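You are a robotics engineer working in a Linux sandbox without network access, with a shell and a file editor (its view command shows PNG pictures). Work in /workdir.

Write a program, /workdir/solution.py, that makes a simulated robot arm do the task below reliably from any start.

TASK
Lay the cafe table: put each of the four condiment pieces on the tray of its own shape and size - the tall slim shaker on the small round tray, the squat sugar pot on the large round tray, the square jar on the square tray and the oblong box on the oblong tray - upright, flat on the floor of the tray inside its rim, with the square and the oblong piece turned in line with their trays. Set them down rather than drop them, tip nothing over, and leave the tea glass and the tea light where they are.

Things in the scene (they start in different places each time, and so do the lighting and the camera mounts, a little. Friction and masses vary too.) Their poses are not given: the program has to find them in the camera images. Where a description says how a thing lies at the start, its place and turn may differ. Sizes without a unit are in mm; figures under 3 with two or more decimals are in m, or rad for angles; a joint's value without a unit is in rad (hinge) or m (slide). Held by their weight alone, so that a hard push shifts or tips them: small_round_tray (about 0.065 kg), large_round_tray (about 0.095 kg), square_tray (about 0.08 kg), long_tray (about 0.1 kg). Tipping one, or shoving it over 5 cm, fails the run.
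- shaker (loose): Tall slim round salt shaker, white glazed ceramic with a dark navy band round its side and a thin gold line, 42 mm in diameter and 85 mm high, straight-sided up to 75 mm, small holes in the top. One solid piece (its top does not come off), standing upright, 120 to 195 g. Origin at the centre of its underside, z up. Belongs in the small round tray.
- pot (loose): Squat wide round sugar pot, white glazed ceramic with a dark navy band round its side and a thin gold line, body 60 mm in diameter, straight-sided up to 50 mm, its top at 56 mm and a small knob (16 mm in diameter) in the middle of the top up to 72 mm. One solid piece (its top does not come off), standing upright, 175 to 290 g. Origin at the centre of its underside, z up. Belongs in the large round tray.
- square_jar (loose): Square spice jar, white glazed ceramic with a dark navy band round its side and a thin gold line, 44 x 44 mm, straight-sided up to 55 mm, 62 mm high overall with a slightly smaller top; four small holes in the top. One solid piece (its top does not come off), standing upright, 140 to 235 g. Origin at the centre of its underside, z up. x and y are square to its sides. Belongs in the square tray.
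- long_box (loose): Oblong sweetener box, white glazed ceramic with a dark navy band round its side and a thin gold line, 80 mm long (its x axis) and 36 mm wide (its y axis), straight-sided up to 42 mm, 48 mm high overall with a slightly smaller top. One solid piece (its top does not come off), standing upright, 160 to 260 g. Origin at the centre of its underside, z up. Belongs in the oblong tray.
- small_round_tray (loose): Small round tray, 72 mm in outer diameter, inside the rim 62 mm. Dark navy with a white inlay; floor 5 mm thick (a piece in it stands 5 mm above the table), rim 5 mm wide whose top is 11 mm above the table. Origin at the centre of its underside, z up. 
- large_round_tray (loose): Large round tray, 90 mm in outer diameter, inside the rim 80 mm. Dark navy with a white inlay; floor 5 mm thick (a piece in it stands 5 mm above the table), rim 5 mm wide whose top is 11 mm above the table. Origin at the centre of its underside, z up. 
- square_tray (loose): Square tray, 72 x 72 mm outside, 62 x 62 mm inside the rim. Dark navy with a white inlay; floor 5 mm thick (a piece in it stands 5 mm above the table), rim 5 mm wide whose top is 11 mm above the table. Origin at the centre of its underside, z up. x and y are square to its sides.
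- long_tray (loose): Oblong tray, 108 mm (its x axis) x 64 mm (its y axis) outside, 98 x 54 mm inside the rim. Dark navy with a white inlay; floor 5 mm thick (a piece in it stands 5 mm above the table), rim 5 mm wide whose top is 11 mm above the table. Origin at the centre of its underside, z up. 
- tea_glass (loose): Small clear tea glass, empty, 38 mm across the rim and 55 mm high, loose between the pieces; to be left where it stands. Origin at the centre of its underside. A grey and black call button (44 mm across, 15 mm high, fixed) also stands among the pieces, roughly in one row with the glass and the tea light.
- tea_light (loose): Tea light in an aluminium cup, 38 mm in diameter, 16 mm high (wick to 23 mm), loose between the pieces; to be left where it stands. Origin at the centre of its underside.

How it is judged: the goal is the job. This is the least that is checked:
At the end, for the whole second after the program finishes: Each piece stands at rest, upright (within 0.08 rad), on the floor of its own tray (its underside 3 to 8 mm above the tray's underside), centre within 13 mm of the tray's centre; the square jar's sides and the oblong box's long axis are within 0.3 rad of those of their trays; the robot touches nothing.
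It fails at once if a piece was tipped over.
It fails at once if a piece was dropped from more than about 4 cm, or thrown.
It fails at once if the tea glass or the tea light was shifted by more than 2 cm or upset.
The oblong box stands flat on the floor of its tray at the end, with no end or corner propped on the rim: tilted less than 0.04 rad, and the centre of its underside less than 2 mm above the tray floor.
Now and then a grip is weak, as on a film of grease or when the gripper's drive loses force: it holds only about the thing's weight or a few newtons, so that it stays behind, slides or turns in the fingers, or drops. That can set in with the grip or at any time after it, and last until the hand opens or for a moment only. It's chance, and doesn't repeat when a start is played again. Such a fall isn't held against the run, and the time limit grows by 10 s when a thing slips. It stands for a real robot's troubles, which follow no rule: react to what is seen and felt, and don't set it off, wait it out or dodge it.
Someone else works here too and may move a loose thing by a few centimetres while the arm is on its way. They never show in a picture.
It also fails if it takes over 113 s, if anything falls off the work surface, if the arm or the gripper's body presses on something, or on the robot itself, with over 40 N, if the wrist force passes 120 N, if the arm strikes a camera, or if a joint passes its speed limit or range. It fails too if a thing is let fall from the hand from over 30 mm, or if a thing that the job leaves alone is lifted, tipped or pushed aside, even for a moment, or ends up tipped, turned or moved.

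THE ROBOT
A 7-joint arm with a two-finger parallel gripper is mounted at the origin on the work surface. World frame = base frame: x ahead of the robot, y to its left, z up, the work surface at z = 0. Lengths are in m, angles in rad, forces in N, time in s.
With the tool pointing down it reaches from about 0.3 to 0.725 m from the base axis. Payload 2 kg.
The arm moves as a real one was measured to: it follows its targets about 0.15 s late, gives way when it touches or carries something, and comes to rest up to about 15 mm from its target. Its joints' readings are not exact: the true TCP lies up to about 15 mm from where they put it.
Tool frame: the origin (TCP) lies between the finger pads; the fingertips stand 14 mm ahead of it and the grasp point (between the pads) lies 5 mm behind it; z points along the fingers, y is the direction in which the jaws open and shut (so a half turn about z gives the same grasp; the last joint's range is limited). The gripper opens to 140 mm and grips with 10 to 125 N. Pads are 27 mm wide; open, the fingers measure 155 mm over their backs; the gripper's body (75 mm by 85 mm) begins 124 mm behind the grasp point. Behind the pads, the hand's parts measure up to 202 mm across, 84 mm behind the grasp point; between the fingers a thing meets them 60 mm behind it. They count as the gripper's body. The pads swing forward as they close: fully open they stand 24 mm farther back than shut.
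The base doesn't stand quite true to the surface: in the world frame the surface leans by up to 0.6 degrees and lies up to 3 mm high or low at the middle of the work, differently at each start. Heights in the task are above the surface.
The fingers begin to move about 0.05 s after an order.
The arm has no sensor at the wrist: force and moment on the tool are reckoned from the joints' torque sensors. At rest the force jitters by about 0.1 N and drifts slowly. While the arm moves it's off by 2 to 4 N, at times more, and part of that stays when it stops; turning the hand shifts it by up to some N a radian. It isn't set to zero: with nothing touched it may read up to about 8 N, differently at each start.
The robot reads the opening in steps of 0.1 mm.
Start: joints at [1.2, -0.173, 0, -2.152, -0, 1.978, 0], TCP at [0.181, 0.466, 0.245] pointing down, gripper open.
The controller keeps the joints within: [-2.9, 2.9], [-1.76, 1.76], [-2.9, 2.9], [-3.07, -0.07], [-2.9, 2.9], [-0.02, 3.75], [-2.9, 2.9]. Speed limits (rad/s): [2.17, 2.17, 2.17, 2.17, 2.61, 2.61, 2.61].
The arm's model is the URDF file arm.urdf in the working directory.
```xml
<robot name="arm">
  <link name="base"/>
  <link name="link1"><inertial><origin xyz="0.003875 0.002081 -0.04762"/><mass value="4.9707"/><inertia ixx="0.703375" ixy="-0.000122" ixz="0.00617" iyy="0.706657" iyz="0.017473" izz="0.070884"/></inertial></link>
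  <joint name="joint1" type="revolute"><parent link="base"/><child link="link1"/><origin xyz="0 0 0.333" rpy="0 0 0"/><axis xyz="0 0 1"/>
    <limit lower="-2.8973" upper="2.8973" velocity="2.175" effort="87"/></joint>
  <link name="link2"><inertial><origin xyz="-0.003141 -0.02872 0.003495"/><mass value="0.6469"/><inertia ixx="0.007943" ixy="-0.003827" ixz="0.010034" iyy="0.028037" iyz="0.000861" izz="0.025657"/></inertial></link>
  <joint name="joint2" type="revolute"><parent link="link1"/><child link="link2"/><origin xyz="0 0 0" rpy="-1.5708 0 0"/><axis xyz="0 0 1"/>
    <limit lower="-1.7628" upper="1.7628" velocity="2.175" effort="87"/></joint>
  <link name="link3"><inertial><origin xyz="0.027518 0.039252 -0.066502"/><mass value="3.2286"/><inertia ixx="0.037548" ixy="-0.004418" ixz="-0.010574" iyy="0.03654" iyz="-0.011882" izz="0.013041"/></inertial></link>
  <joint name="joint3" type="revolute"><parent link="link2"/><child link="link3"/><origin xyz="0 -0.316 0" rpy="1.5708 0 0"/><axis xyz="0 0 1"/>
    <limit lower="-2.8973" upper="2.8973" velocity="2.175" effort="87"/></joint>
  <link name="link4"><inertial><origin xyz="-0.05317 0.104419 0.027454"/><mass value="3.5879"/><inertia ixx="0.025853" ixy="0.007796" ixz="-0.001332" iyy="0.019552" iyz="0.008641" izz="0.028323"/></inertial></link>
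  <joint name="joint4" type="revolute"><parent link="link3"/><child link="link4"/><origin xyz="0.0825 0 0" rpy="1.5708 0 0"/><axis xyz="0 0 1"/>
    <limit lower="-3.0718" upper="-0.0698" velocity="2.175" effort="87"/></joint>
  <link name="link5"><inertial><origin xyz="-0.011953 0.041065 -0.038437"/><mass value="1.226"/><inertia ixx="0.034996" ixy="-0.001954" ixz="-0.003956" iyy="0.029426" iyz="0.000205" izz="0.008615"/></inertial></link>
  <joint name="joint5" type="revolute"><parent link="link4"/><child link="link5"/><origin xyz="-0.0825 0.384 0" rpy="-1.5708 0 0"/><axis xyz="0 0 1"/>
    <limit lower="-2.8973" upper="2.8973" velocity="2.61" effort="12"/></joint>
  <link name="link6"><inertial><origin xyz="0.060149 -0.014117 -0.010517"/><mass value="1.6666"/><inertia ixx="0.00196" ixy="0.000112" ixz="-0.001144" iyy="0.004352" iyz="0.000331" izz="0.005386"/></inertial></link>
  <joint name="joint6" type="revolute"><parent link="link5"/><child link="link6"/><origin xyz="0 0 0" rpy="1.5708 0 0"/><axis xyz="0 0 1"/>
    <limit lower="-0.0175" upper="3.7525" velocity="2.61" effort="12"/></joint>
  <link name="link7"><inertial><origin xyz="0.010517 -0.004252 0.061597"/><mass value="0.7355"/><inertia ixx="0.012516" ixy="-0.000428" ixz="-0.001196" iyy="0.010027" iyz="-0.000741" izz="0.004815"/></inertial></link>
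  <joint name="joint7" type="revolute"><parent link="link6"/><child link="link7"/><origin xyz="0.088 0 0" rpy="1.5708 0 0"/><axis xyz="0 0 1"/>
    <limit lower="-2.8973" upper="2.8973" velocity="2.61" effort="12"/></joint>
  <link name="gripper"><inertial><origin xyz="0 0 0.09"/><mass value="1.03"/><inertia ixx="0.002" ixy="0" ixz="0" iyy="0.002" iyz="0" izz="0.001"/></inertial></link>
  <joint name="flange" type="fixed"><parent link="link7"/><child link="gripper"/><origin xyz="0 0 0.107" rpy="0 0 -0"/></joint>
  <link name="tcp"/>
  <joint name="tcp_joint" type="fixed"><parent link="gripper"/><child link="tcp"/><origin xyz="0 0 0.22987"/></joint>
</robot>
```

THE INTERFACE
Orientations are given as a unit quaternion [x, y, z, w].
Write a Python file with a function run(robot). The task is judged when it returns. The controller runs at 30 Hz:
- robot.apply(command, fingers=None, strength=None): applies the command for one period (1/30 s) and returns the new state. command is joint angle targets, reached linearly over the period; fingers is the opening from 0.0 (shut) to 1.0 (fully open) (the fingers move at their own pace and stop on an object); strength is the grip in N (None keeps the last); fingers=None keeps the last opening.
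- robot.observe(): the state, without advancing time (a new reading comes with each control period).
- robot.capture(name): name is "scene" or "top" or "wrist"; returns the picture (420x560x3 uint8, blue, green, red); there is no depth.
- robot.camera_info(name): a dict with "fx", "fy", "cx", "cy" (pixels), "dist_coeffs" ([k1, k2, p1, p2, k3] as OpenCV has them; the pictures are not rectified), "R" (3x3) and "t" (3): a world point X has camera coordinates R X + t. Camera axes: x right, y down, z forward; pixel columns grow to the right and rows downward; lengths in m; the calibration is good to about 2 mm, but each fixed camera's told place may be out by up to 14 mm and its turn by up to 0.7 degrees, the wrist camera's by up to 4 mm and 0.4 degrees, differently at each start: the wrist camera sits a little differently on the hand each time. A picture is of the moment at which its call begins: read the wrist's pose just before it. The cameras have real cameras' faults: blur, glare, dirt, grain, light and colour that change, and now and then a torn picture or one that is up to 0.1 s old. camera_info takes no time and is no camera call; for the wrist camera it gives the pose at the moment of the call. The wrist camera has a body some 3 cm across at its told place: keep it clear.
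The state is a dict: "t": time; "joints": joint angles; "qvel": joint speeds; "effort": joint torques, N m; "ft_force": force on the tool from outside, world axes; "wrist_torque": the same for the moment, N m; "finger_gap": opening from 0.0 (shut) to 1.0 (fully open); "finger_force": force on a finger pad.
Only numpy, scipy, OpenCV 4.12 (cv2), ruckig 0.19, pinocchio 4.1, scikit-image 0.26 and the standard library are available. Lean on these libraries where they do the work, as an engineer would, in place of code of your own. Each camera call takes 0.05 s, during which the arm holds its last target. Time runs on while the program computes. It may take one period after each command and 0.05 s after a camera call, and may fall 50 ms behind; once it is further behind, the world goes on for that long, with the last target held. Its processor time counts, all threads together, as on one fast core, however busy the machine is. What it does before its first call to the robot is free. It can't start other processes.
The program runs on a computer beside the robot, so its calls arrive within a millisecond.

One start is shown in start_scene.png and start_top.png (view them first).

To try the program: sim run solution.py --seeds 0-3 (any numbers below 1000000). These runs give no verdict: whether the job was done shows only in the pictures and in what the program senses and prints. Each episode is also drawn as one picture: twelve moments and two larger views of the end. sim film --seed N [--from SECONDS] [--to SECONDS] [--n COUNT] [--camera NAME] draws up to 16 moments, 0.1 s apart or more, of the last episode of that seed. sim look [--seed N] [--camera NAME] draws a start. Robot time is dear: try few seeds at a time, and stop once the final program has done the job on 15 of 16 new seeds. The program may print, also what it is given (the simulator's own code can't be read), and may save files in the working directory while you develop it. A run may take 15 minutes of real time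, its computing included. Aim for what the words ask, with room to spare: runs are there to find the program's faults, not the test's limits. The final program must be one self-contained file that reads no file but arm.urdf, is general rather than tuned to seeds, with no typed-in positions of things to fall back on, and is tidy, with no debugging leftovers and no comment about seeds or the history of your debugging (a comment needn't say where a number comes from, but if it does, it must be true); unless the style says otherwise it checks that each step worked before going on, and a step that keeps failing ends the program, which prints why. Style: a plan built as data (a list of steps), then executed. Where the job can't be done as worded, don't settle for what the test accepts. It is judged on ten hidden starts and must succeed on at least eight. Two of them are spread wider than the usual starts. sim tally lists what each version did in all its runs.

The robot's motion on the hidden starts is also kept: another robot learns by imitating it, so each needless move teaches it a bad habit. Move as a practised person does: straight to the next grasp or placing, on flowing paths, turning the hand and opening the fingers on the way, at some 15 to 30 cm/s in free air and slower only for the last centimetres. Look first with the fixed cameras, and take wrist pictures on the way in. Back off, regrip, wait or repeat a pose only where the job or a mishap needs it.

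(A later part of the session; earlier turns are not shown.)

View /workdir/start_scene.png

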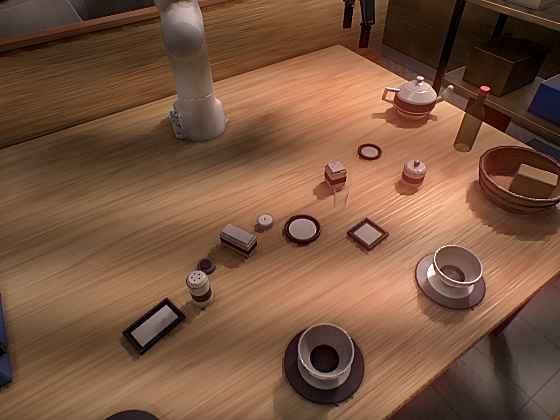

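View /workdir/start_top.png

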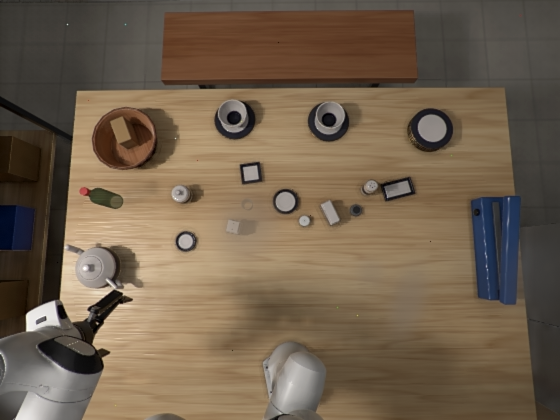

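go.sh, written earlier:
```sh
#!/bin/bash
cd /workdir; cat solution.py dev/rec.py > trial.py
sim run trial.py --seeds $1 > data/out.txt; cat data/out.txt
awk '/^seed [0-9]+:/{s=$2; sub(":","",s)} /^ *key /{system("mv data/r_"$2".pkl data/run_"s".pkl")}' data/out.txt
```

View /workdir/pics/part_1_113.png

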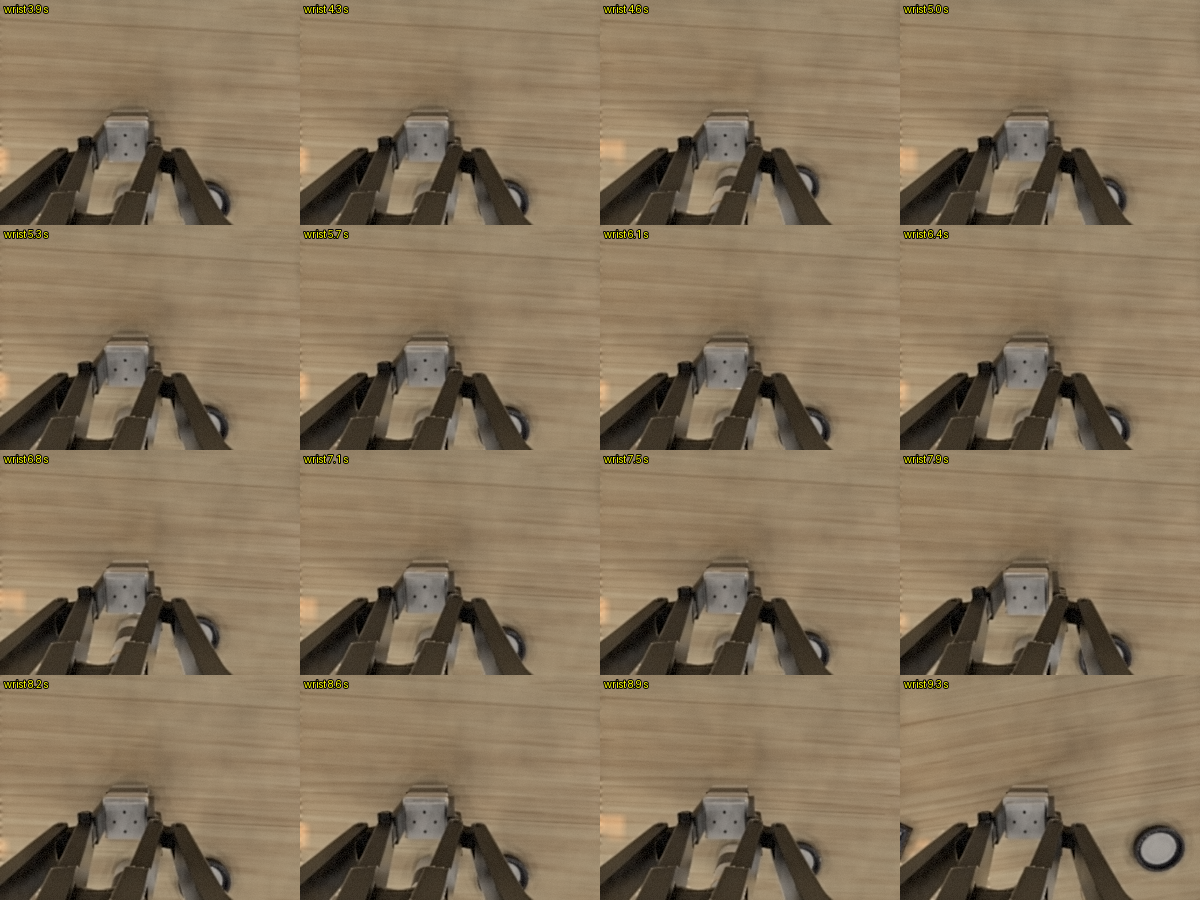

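```bash
cd /workdir && sed -i 's#cat solution.py dev/rec.py#cat ${SRC:-solution.py} dev/rec.py#' dev/go.sh && SRC=dev/solution_dbg.py dev/go.sh 113 && python3 dev/an.py 113 held,moved,closed 3 12; cat dev/an.py dev/zoom.py
```

```text
seed 113: ran (31.13 s, 1.08 s of it while the program computed)
  peaks (forces smoothed over 0.04 s; joint_speed as a share of its limit): {'wrist_N': 12.78, 'joint_speed': 0.53}
  printed:
    4.5 s, place: the square_jar is slipping
    6.5 s, pick: the grip on the square_jar is weak
    The table is laid after 29.3 s
    key 16155
seed 113 drawn, picture: /workdir/pics/film_58_113.png
1 run
 3.77 closed 0.0427 44.9347
 3.80 held  square_jar        s0.71 f0.71 v1.00 [-0.2  1.5 39.4] d [0.4 1.9 0.7] [ 0.  -0.1  0.4] tilt 0.1
 3.80 moved 3.3927 False
 4.22 held  square_jar        s0.72 f0.72 v1.00 [ 0.  -1.6 40.4] d [ 0.2 -3.2  1. ] [ 0.  -0.   0.1] tilt 0.1
 4.22 moved 5.9429 False
 4.50 held  square_jar        s0.72 f0.72 v1.00 [-0.2 -1.8 40.1] d [-0.  -3.3  0.7] [ 0.  -0.2 -0. ] tilt 0.3
 4.50 moved 6.2092 False
 4.78 held  square_jar        s0.73 f0.73 v1.00 [-0.1  1.8 41.1] d [0.1 3.6 1. ] [ 0.  -0.2  0.2] tilt 0.5
 4.78 moved 6.3098 False
 6.10 closed 0.0428 44.778
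 6.13 held  square_jar        s0.71 f0.71 v1.00 [-1.9  1.9 38.4] d [ 2.  -0.4  1.5] [ 0.  -0.1  0.4] tilt 0.1
 6.13 moved 2.6899 False
 6.52 held  square_jar        s0.74 f0.74 v1.00 [-1.8 -1.8 38.5] d [ 0.  -3.8  0.2] [ 0. -0.  0.] tilt 0.2
 6.52 moved 6.9261 False
 6.80 held  square_jar        s0.75 f0.75 v1.00 [-2.1 -1.8 38.4] d [-0.3  0.  -0.1] [ 0.  -0.3 -0. ] tilt 0.4
 6.80 moved 0.094 False
 7.08 held  square_jar        s0.74 f0.74 v1.00 [-1.9 -1.8 38.5] d [-0.   0.1 -0. ] [ 0. -0.  0.] tilt 0.2
 7.08 moved 0.1429 False
 8.33 closed 0.0429 44.9567
 8.37 held  square_jar        s0.70 f0.70 v1.00 [-1.7 -1.3 33.5] d [0.5 0.3 0.7] [ 0.  -0.1  0. ] tilt 0.3
 8.37 moved 0.7261 False
 8.72 held  square_jar        s0.71 f0.71 v1.00 [-1.7 -1.3 34. ] d [0.  0.  0.5] [ 0.  -0.1 -0. ] tilt 0.4
 8.72 moved 0.1446 False
 9.00 held  square_jar        s0.76 f0.76 v1.00 [-1.9 -1.3 33.9] d [-0.2  0.1  0.4] [ 0.  -0.4  0. ] tilt 0.7
 9.00 moved 0.1915 False
 9.28 held  square_jar        s0.73 f0.73 v1.00 [-1.8 -1.3 34.9] d [-0.1  0.1  1.3] [ 0.  -0.5  0. ] tilt 0.9
 9.28 moved 0.4623 False
 9.57 held  square_jar        s0.68 f0.68 v1.00 [-2.1 -0.9 34.3] d [-0.4  0.4  0.7] [ 0.  -0.5 -0.1] tilt 0.8
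 9.57 moved 0.793 False
 9.85 held  square_jar        s0.67 f0.67 v1.00 [-2.8 -1.2 31. ] d [-1.   0.1 -2.5] [-0.  -0.3 -0.4] tilt 0.6
 9.85 moved 1.0136 False
10.13 held  square_jar        s0.73 f0.73 v1.00 [-1.9 -1.  35. ] d [-0.2  0.3  1.5] [-0.  -0.6 -0.1] tilt 0.9
10.13 moved 0.6903 False
10.42 held  square_jar        s0.76 f0.76 v1.00 [-2.5 -1.2 34.2] d [-0.8  0.2  0.7] [-0.  -0.9 -0. ] tilt 1.2
10.42 moved 0.5897 False
import sys,pickle; sys.path.insert(0,'.')
from solution import *
np.set_printoptions(precision=1,suppress=True,linewidth=200)
seed=sys.argv[1]; kinds=sys.argv[2].split(','); t0,t1=(float(x) for x in sys.argv[3:5]) if len(sys.argv)>3 else (0,999)
log,pics,D=pickle.load(open(f'data/run_{seed}.pkl','rb'))
sys.path.insert(0,'dev'); from kin import fk
for d in D:
    if d[0] in kinds and t0<=d[1]<=t1:
        if d[0] in('sight','held','check','find','inspect'):
            k,t,n,sc,P,f,v,E,pr=d; P=pin.SE3(P);pr=pin.SE3(pr)
            print(f'{t:5.2f} {k:5} {n:17} s{sc:.2f} f{f:.2f} v{v:.2f}',P.translation*1000,'d',(P.translation-pr.translation)*1000,np.degrees(pin.log3(P.rotation@pr.rotation.T)), *([f'tilt {np.degrees(np.arctan2(P.rotation[0,2],-P.rotation[2,2])):.1f}'] if k=='held' else []))
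        else: print(f'{d[1]:5.2f}',d[0],*[round(x,4) if isinstance(x,float) else x for x in d[2:]])
if 'traj' in kinds:
    for i,(c,f,s,r) in enumerate(log):
        if t0<=s['t']<=t1 and (i%2==0 or 'all' in kinds):
            p,R=fk(s['joints']); print(f"{s['t']:5.2f}",r[:3]*1000,'err',(p-r[:3])*1000,'rot',np.degrees(pin.log3(R@tool_pose(*r).rotation.T)),f"yaw {r[3]:.2f} F",s['ft_force'],f"gap {s['finger_gap']*140:.1f} ff {s['finger_force']:.1f}")
if 'pics' in kinds:
    ims=[]
    W=[p for p in pics if p[0]=='wrist' and t0<=p[1]['t']<=t1]; W=W[::max(1,-(-len(W)//16))]
    for n,s,c,im in W:
        v=View(im,c); out=cv2.undistort(im,v.K,c['dist_coeffs']); p,R=fk(s['joints'])
        for b in finger_bodies(s['finger_gap']*.14): cv2.polylines(out,[cv2.convexHull(np.int32(v.project(b@R.T+p)))],True,(0,200,0))
        for d in D:
            if d[0] in('sight','held','check','find','inspect') and abs(d[1]-s['t'])<.01:
                v.extrinsic=pin.SE3(d[7]);P=pin.SE3(d[4]); E,_,ch,_=model_edges(SHAPES[d[2]],P,v)
                for u,cc in zip(v.project(transform(P,E)),ch): cv2.circle(out,tuple(np.int32(u+.5)),1,(0,0,255) if cc else (255,0,0),-1)
        out=out[40:,30:510].copy(); cv2.putText(out,f"{s['t']:.2f}",(5,20),0,.7,(255,0,255),2); ims.append(out)
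    while len(ims)%4: ims.append(ims[0]*0)
    cv2.imwrite('pics/c.png',np.vstack([np.hstack(ims[i:i+4]) for i in range(0,len(ims),4)]))
import sys,pickle; sys.path.insert(0,'.')
from solution import *
# args: seed:kind:name:index ...
rows=[]
for a in sys.argv[1:]:
    seed,kind,name,i=a.split(':'); log,pics,D=pickle.load(open(f'data/run_{seed}.pkl','rb'))
    d=[d for d in D if d[0]==kind and d[2]==name][int(i)]
    cam='scene' if kind=='inspect' else 'wrist'
    n,s,c,im=min([p for p in pics if p[0]==cam],key=lambda p:abs(p[1]['t']-d[1]))
    v=View(im,c); v.extrinsic=pin.SE3(d[7]);P=pin.SE3(d[4]);sh=SHAPES[name]
    u=v.project(P.act(sh.side/2*UP)); R=40 if cam=='scene' else 95; f=190/R; x0,y0=np.int32(np.clip(u-R,0,[560-2*R,420-2*R]))
    z=lambda a:cv2.resize(a[y0:y0+2*R,x0:x0+2*R],(380,380),interpolation=cv2.INTER_CUBIC)
    A=z(cv2.undistort(im,v.K,c['dist_coeffs'])); B=cv2.cvtColor(z(np.uint8(np.clip((v.tint/v.contrast+1.2)*140,0,255))),cv2.COLOR_GRAY2BGR)
    E,_,ch,_=model_edges(sh,P,v)
    for q,cc in zip(v.project(transform(P,E)),ch): cv2.circle(A if cc else B,tuple(np.int32((q-[x0,y0]+.5)*f)),1,(0,0,255),-1)
    cv2.putText(A,f'{a} {d[1]:.1f}',(3,15),0,.5,(255,0,255),1); rows.append(np.vstack([A,B]))
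while len(rows)%5: rows.append(rows[0]*0)
cv2.imwrite('pics/z.png',np.vstack([np.hstack(rows[i:i+5]) for i in range(0,len(rows),5)]))
```

```bash
cd /workdir && cat > dev/t_moved.py <<'E'
import sys,pickle,glob; sys.path.insert(0,'.')
from solution import *
np.set_printoptions(precision=1,suppress=True,linewidth=200)
allm=[]
for f in sorted(glob.glob('data/run_*.pkl'),key=lambda f:int(f[9:-4])):
    seed=int(f[9:-4])
    if seed<4 or 12<=seed<=15: continue
    log,pics,D=pickle.load(open(f,'rb'))
    v=View(pics[-1][3],pics[-1][2]); first=False
    T=np.array([l[2]['t'] for l in log]);FF=np.array([l[2]['finger_force'] for l in log])
    for d in D:
        if d[0]=='closed': first=True; tc=d[1]
        if d[0]=='held':
            k,t,n,sc,P,fs,vis,E,pr=d; P=pin.SE3(P);pr=pin.SE3(pr); v.extrinsic=pin.SE3(E); sh=SHAPES[n]
            if first: first=False; continue
            ring=sh.ring(sh.side)[0]
            a,b=transform(pr,ring),transform(P,ring)
            m=norm(v.project(a)-v.project(b),axis=1).mean()
            b[:,1]-=(b-a)[:,1].mean()
            m2=norm(v.project(a)-v.project(b),axis=1).mean()
            allm.append((m,m2))
            if max(m,m2)>3.5: print(seed,f'{t:.2f} +{t-tc:.2f} {n:10} s{sc:.2f} {m:.1f} {m2:.1f}',(P.act(sh.side*UP)-pr.act(sh.side*UP))*1000,np.degrees(pin.log3(P.rotation@pr.rotation.T)),'minF %.1f'%FF[(T>tc)&(T<=t+.05)].min())
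print(len(allm),np.percentile(allm,[50,90,99],axis=0))
E
python3 dev/t_moved.py
```

```text
5 5.74 +1.83 long_box   s0.66 3.9 2.1 [ 1.4 -1.8  0.5] [ 0.  -0.4 -0.7] minF 44.9
5 6.03 +2.12 long_box   s0.61 4.0 1.9 [ 1.8 -1.8  2. ] [-0.   1.4  0. ] minF 44.9
5 6.31 +2.40 long_box   s0.54 3.7 2.0 [ 1.  -1.8 -0.3] [ 0.  -0.4 -0.7] minF 44.9
113 4.22 +0.45 square_jar s0.72 5.9 0.4 [ 0.3 -3.2  1. ] [ 0.  -0.   0.1] minF 44.5
113 4.50 +0.73 square_jar s0.72 6.2 0.3 [ 0.2 -3.3  0.7] [ 0.  -0.2 -0. ] minF 44.5
113 4.78 +1.02 square_jar s0.73 6.3 0.3 [0.4 3.6 1. ] [ 0.  -0.2  0.2] minF 44.5
113 6.52 +0.42 square_jar s0.74 6.9 0.1 [ 0.1 -3.8  0.2] [ 0. -0.  0.] minF 44.9
437 [[0.4 0.3]
 [1.6 1. ]
 [3.9 2.5]]
```

```bash
cd /workdir && cp solution.py dev/solution_v11.py && cat > /tmp/e.py <<'E'
import sys,re; sys.path.insert(0,'/workdir/dev')
from ed import Ed
e=Ed()
e.rep("""        # The lid's outline is the surest sign: unless it has moved in the picture, the piece has not.
        before, now = (view.project(transform(pose, shape.ring(shape.side)[0])) for pose in (load.pose, fit.pose))
""","""        # Once gripped it cannot move along the jaws' axis, whatever the fit says.
        seen = fit.pose if first else upright(0, (load.pose.translation - fit.pose.translation)[1]) * fit.pose
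        # The lid's outline is the surest sign: unless it has moved in the picture, the piece has not.
        before, now = (view.project(transform(pose, shape.ring(shape.side)[0])) for pose in (load.pose, seen))
""")
e.rep("load.pose, load.slid = fit.pose, not first","load.pose, load.slid = seen, not first")
e.rep("""    def aim(self, goal):
        self.replan(ruckig.ControlInterface.Position, goal, np.zeros(self.count))

    def run_at(self, velocity):
        self.replan(ruckig.ControlInterface.Velocity, np.zeros(self.count), velocity)

    def replan(self, interface, position, velocity):
        order = interface, *(np.round(np.atleast_1d(value), 5).tolist() for value in (position, velocity))
        if order == self.order:
            return
        self.input.control_interface, self.input.target_position, self.input.target_velocity = order
        self.input.max_velocity, path = [self.speed] * self.count, ruckig.Trajectory(self.count)
""","""    def aim(self, goal, speed=np.inf):
        self.replan(ruckig.ControlInterface.Position, goal, np.zeros(self.count), min(speed, self.speed))

    def run_at(self, velocity):
        self.replan(ruckig.ControlInterface.Velocity, np.zeros(self.count), velocity, self.speed)

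    def replan(self, interface, position, velocity, speed):
        values = position, velocity, [speed] * self.count
        order = interface, *(np.round(np.atleast_1d(value), 5).tolist() for value in values)
        if order == self.order:
            return
        now, path = self.input, ruckig.Trajectory(self.count)
        now.control_interface, now.target_position, now.target_velocity, now.max_velocity = order
""")
e.rep("""        arm.lift.aim(base + max(clear - self.table.drift[2] + HEADROOM, 23 * MM + CARRY_ARC))
""","""        lift = max(clear - self.table.drift[2] + HEADROOM, 23 * MM + CARRY_ARC)
        arm.lift.aim(base + lift, speed=lift / 0.55)     # still rising when the carry sets off
""")
e.rep("""            raise Mishap(f"the grip on the {piece} is weak", [Step("put_down", piece), self.step])
""","""            raise Mishap(f"the grip on the {piece} is weak ({arm.state['finger_force']:.0f} N on the pads)",
                         [Step("put_down", piece), self.step])
""")
e.save()
E
python3 /tmp/e.py; awk 'length>120{print FNR": "length}' solution.py; python3 -c "
import solution as s
g=s.Glide([0.0],0.65,0.17); g.aim(0.041,speed=0.075); print([round(g.advance(.1)[0],4) for _ in range(9)])" && dev/go.sh 113 && dev/go.sh 17 && python3 dev/speed.py 113 17
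```

```text
[0.0008, 0.0055, 0.0129, 0.0204, 0.0279, 0.0353, 0.0402, 0.041, 0.041]
seed 113: ran (27.04 s, 0.94 s of it while the program computed)
  peaks (forces smoothed over 0.04 s; joint_speed as a share of its limit): {'wrist_N': 7.74, 'joint_speed': 0.53}
  printed:
    The table is laid after 25.3 s
    key 16155
seed 113 drawn, picture: /workdir/pics/film_59_113.png
1 run
seed 17: ran (27.0 s, 0.78 s of it while the program computed)
  peaks (forces smoothed over 0.04 s; joint_speed as a share of its limit): {'wrist_N': 9.68, 'joint_speed': 0.55}
  printed:
    The table is laid after 25.2 s
    key 24255
seed 17 drawn, picture: /workdir/pics/film_60_17.png
1 run
```

View /workdir/pics/sp.png

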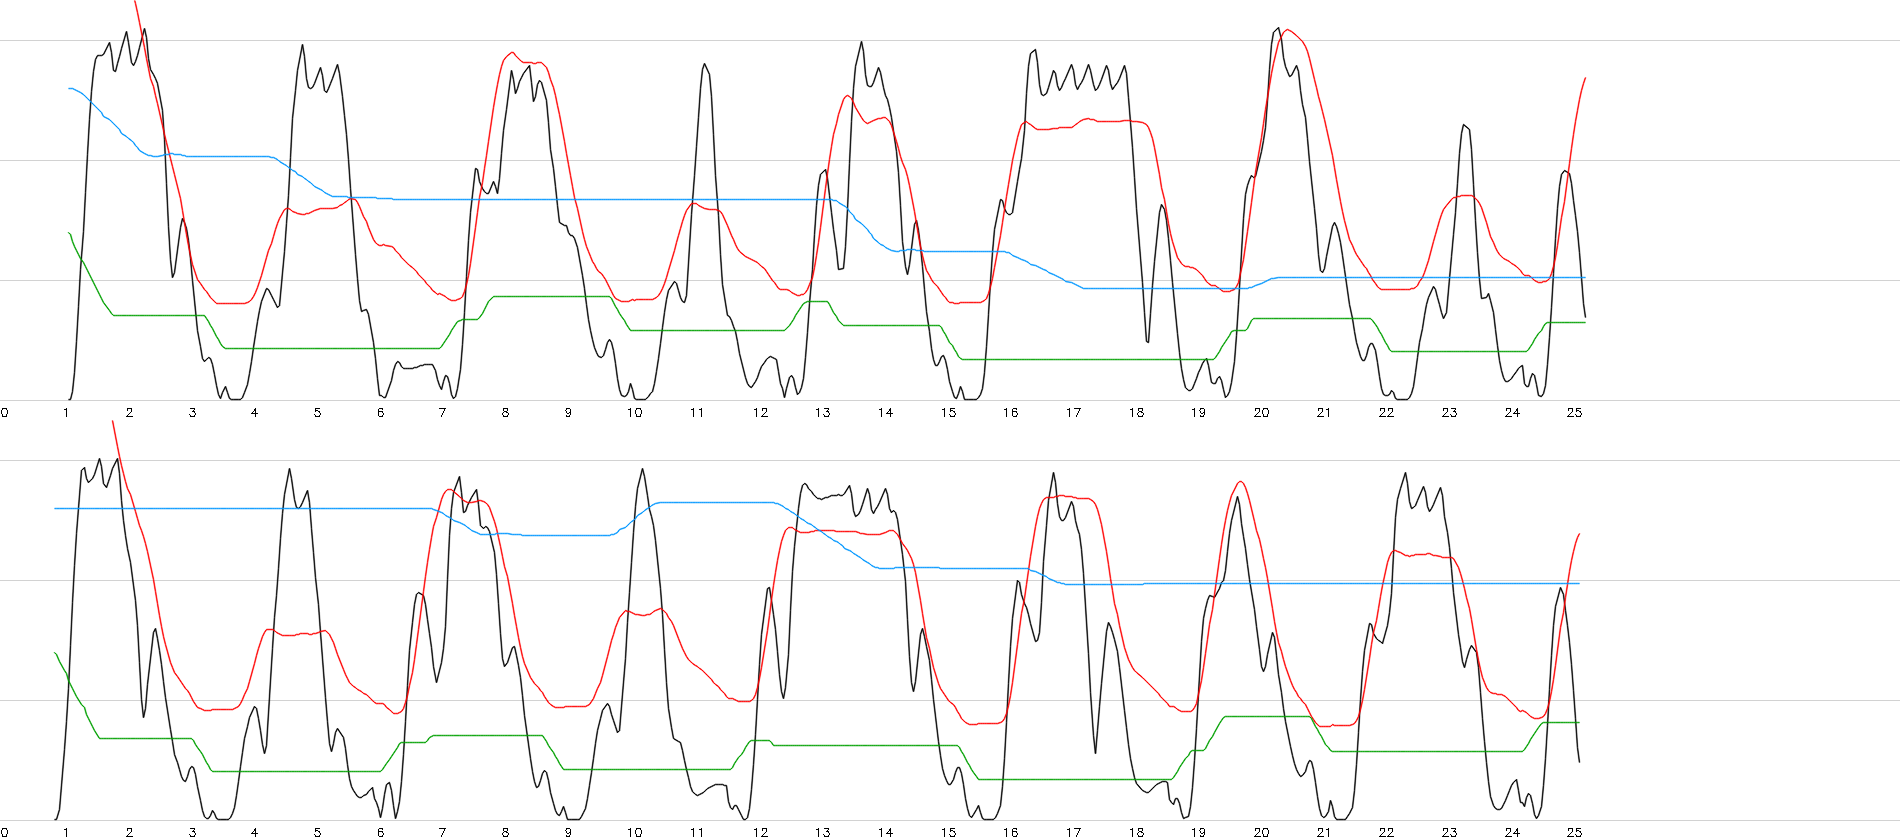

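```bash
cd /workdir && sim run solution.py --seeds 200-203; sim run solution.py --seeds 204-207
```

```text
seed 200: ran (39.77 s, 1.58 s of it while the program computed)
  peaks (forces smoothed over 0.04 s; joint_speed as a share of its limit): {'wrist_N': 14.54, 'joint_speed': 0.31}
  printed:
    17.5 s, pick: the grip on the shaker is weak (6 N on the pads)
    24.0 s, place: the long_box is slipping
    24.1 s, put_down: the long_box slipped out of the fingers
    31.7 s, pick: the fingers closed to 22 mm, not on the long_box
    The table is laid after 38.2 s
seed 201: ran (28.11 s, 1.01 s of it while the program computed)
  peaks (forces smoothed over 0.04 s; joint_speed as a share of its limit): {'wrist_N': 9.23, 'joint_speed': 0.36}
  printed:
    The table is laid after 26.6 s
seed 202: ran (29.19 s, 1.09 s of it while the program computed)
  peaks (forces smoothed over 0.04 s; joint_speed as a share of its limit): {'wrist_N': 9.36, 'joint_speed': 0.44}
  printed:
    22.4 s, pick: the grip on the long_box is weak (8 N on the pads)
    The table is laid after 27.7 s
seed 203: ran (27.95 s, 1.02 s of it while the program computed)
  peaks (forces smoothed over 0.04 s; joint_speed as a share of its limit): {'wrist_N': 8.94, 'joint_speed': 0.68}; upsets: ['shaker was moved 23 mm at 3.2 s']
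  printed:
    The table is laid after 26.4 s
seed 200 drawn, picture: /workdir/pics/film_64_200.png
seed 201 drawn, picture: /workdir/pics/film_64_201.png
seed 202 drawn, picture: /workdir/pics/film_64_202.png
seed 203 drawn, picture: /workdir/pics/film_64_203.png
4 run
seed 204: ran (28.78 s, 2.12 s of it while the program computed)
  peaks (forces smoothed over 0.04 s; joint_speed as a share of its limit): {'wrist_N': 9.51, 'joint_speed': 0.53}
  printed:
    The table is laid after 27.3 s
seed 205: ran (30.9 s, 1.73 s of it while the program computed)
  peaks (forces smoothed over 0.04 s; joint_speed as a share of its limit): {'wrist_N': 8.4, 'joint_speed': 0.66}; upsets: ['shaker was moved 21 mm at 7.9 s']
  printed:
    The table is laid after 29.4 s
seed 206: ran (29.05 s, 1.43 s of it while the program computed)
  peaks (forces smoothed over 0.04 s; joint_speed as a share of its limit): {'wrist_N': 7.45, 'joint_speed': 0.7}; upsets: ['shaker was moved 22 mm at 21.3 s']
  printed:
    The table is laid after 27.4 s
seed 207: ran (34.16 s, 2.21 s of it while the program computed)
  peaks (forces smoothed over 0.04 s; joint_speed as a share of its limit): {'wrist_N': 9.43, 'joint_speed': 0.53}; upsets: ['shaker was moved 16 mm at 3.6 s']
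  printed:
    15.3 s, place: the large_round_tray is not where it was last seen
    The table is laid after 32.6 s
seed 204 drawn, picture: /workdir/pics/film_68_204.png
seed 205 drawn, picture: /workdir/pics/film_68_205.png
seed 206 drawn, picture: /workdir/pics/film_68_206.png
seed 207 drawn, picture: /workdir/pics/film_68_207.png
4 run
```

View /workdir/pics/film_64_200.png

View /workdir/pics/film_68_207.png

```bash
cd /workdir && sim film --seed 200 --from 23.4 --to 33 --n 16 --camera wrist; sim film --seed 207 --from 12.5 --to 18.5 --n 16 --camera wrist; sim tally | tail -2
```

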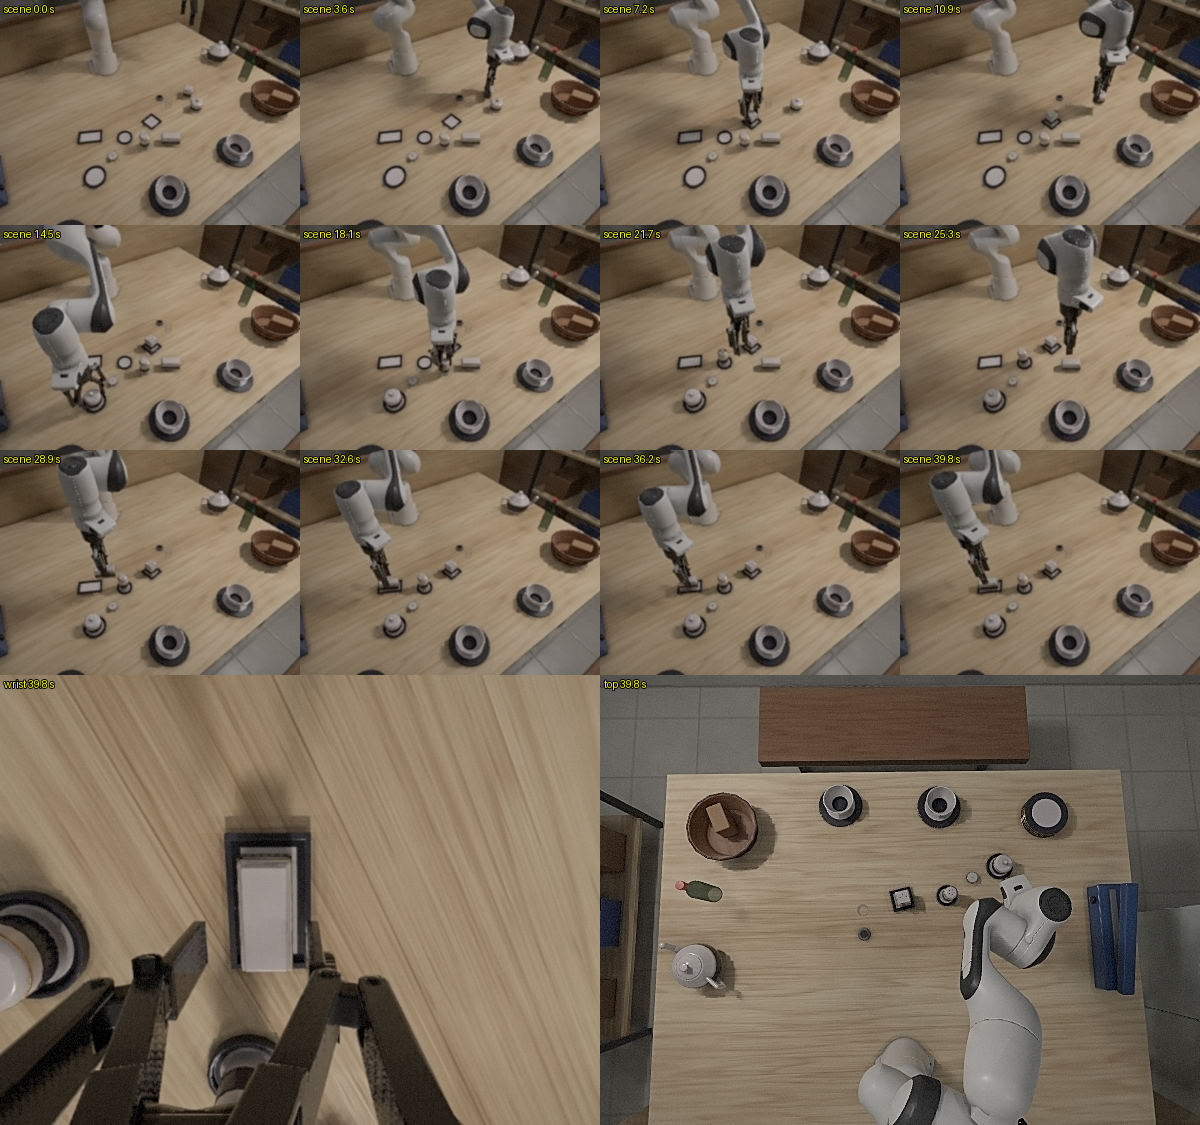

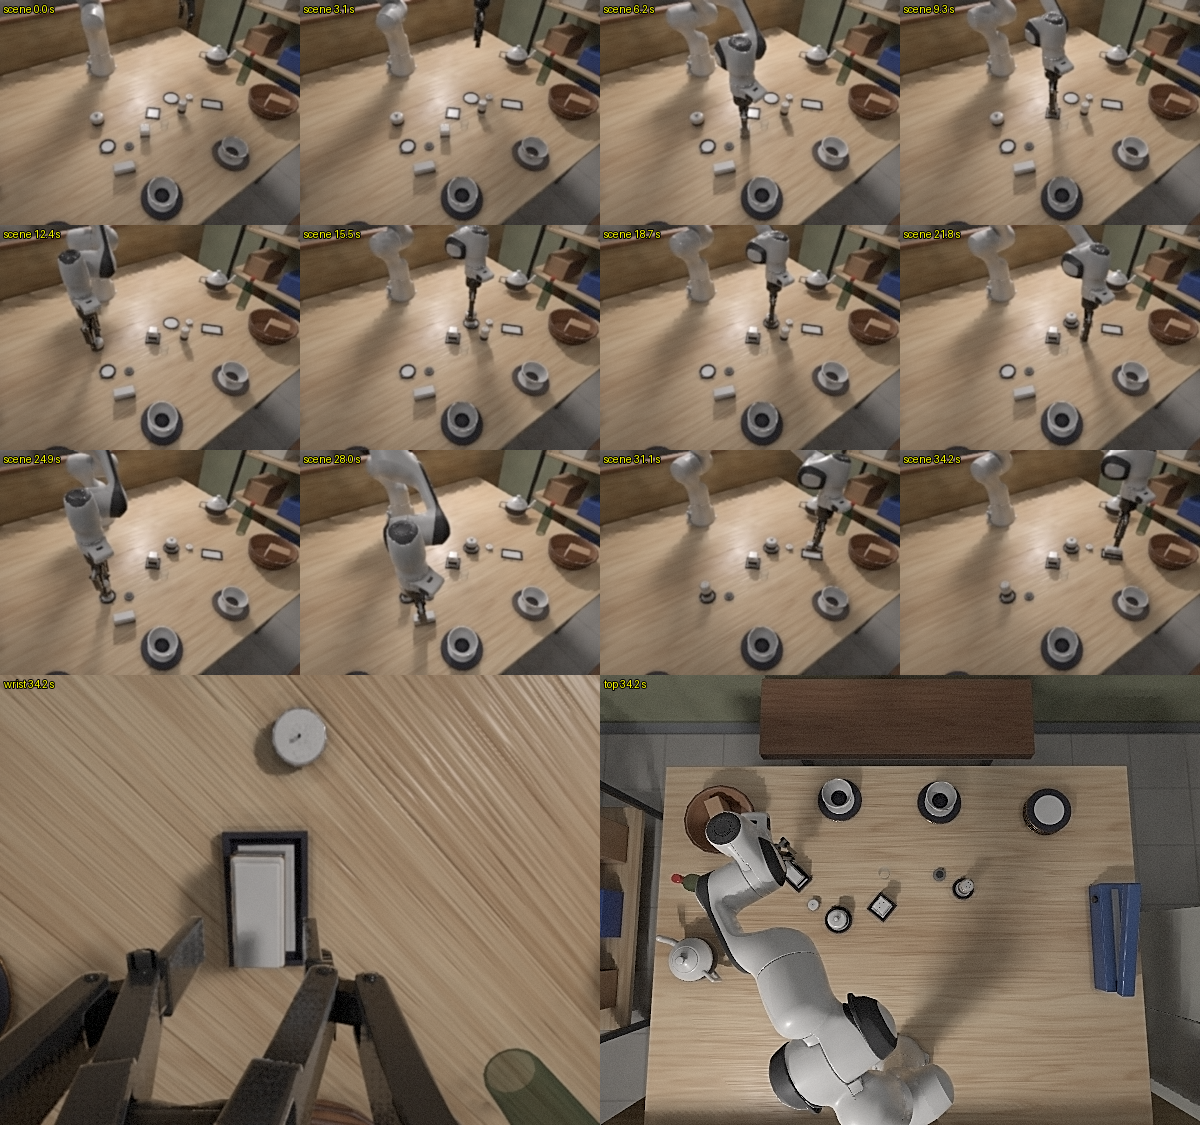

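```text
picture: /workdir/pics/part_2_200.png
picture: /workdir/pics/part_3_207.png
version 12, trial.py: 2 runs, on seeds 17,113; peak wrist force 10 N, highest fall 0 mm, largest shift of a thing to be left alone 0 mm
version 13, solution.py as it stands: 8 runs, on seeds 200-207; peak wrist force 14 N, highest fall 16 mm, largest shift of a thing to be left alone 0 mm
```

View /workdir/pics/part_2_200.png

View /workdir/pics/part_3_207.png

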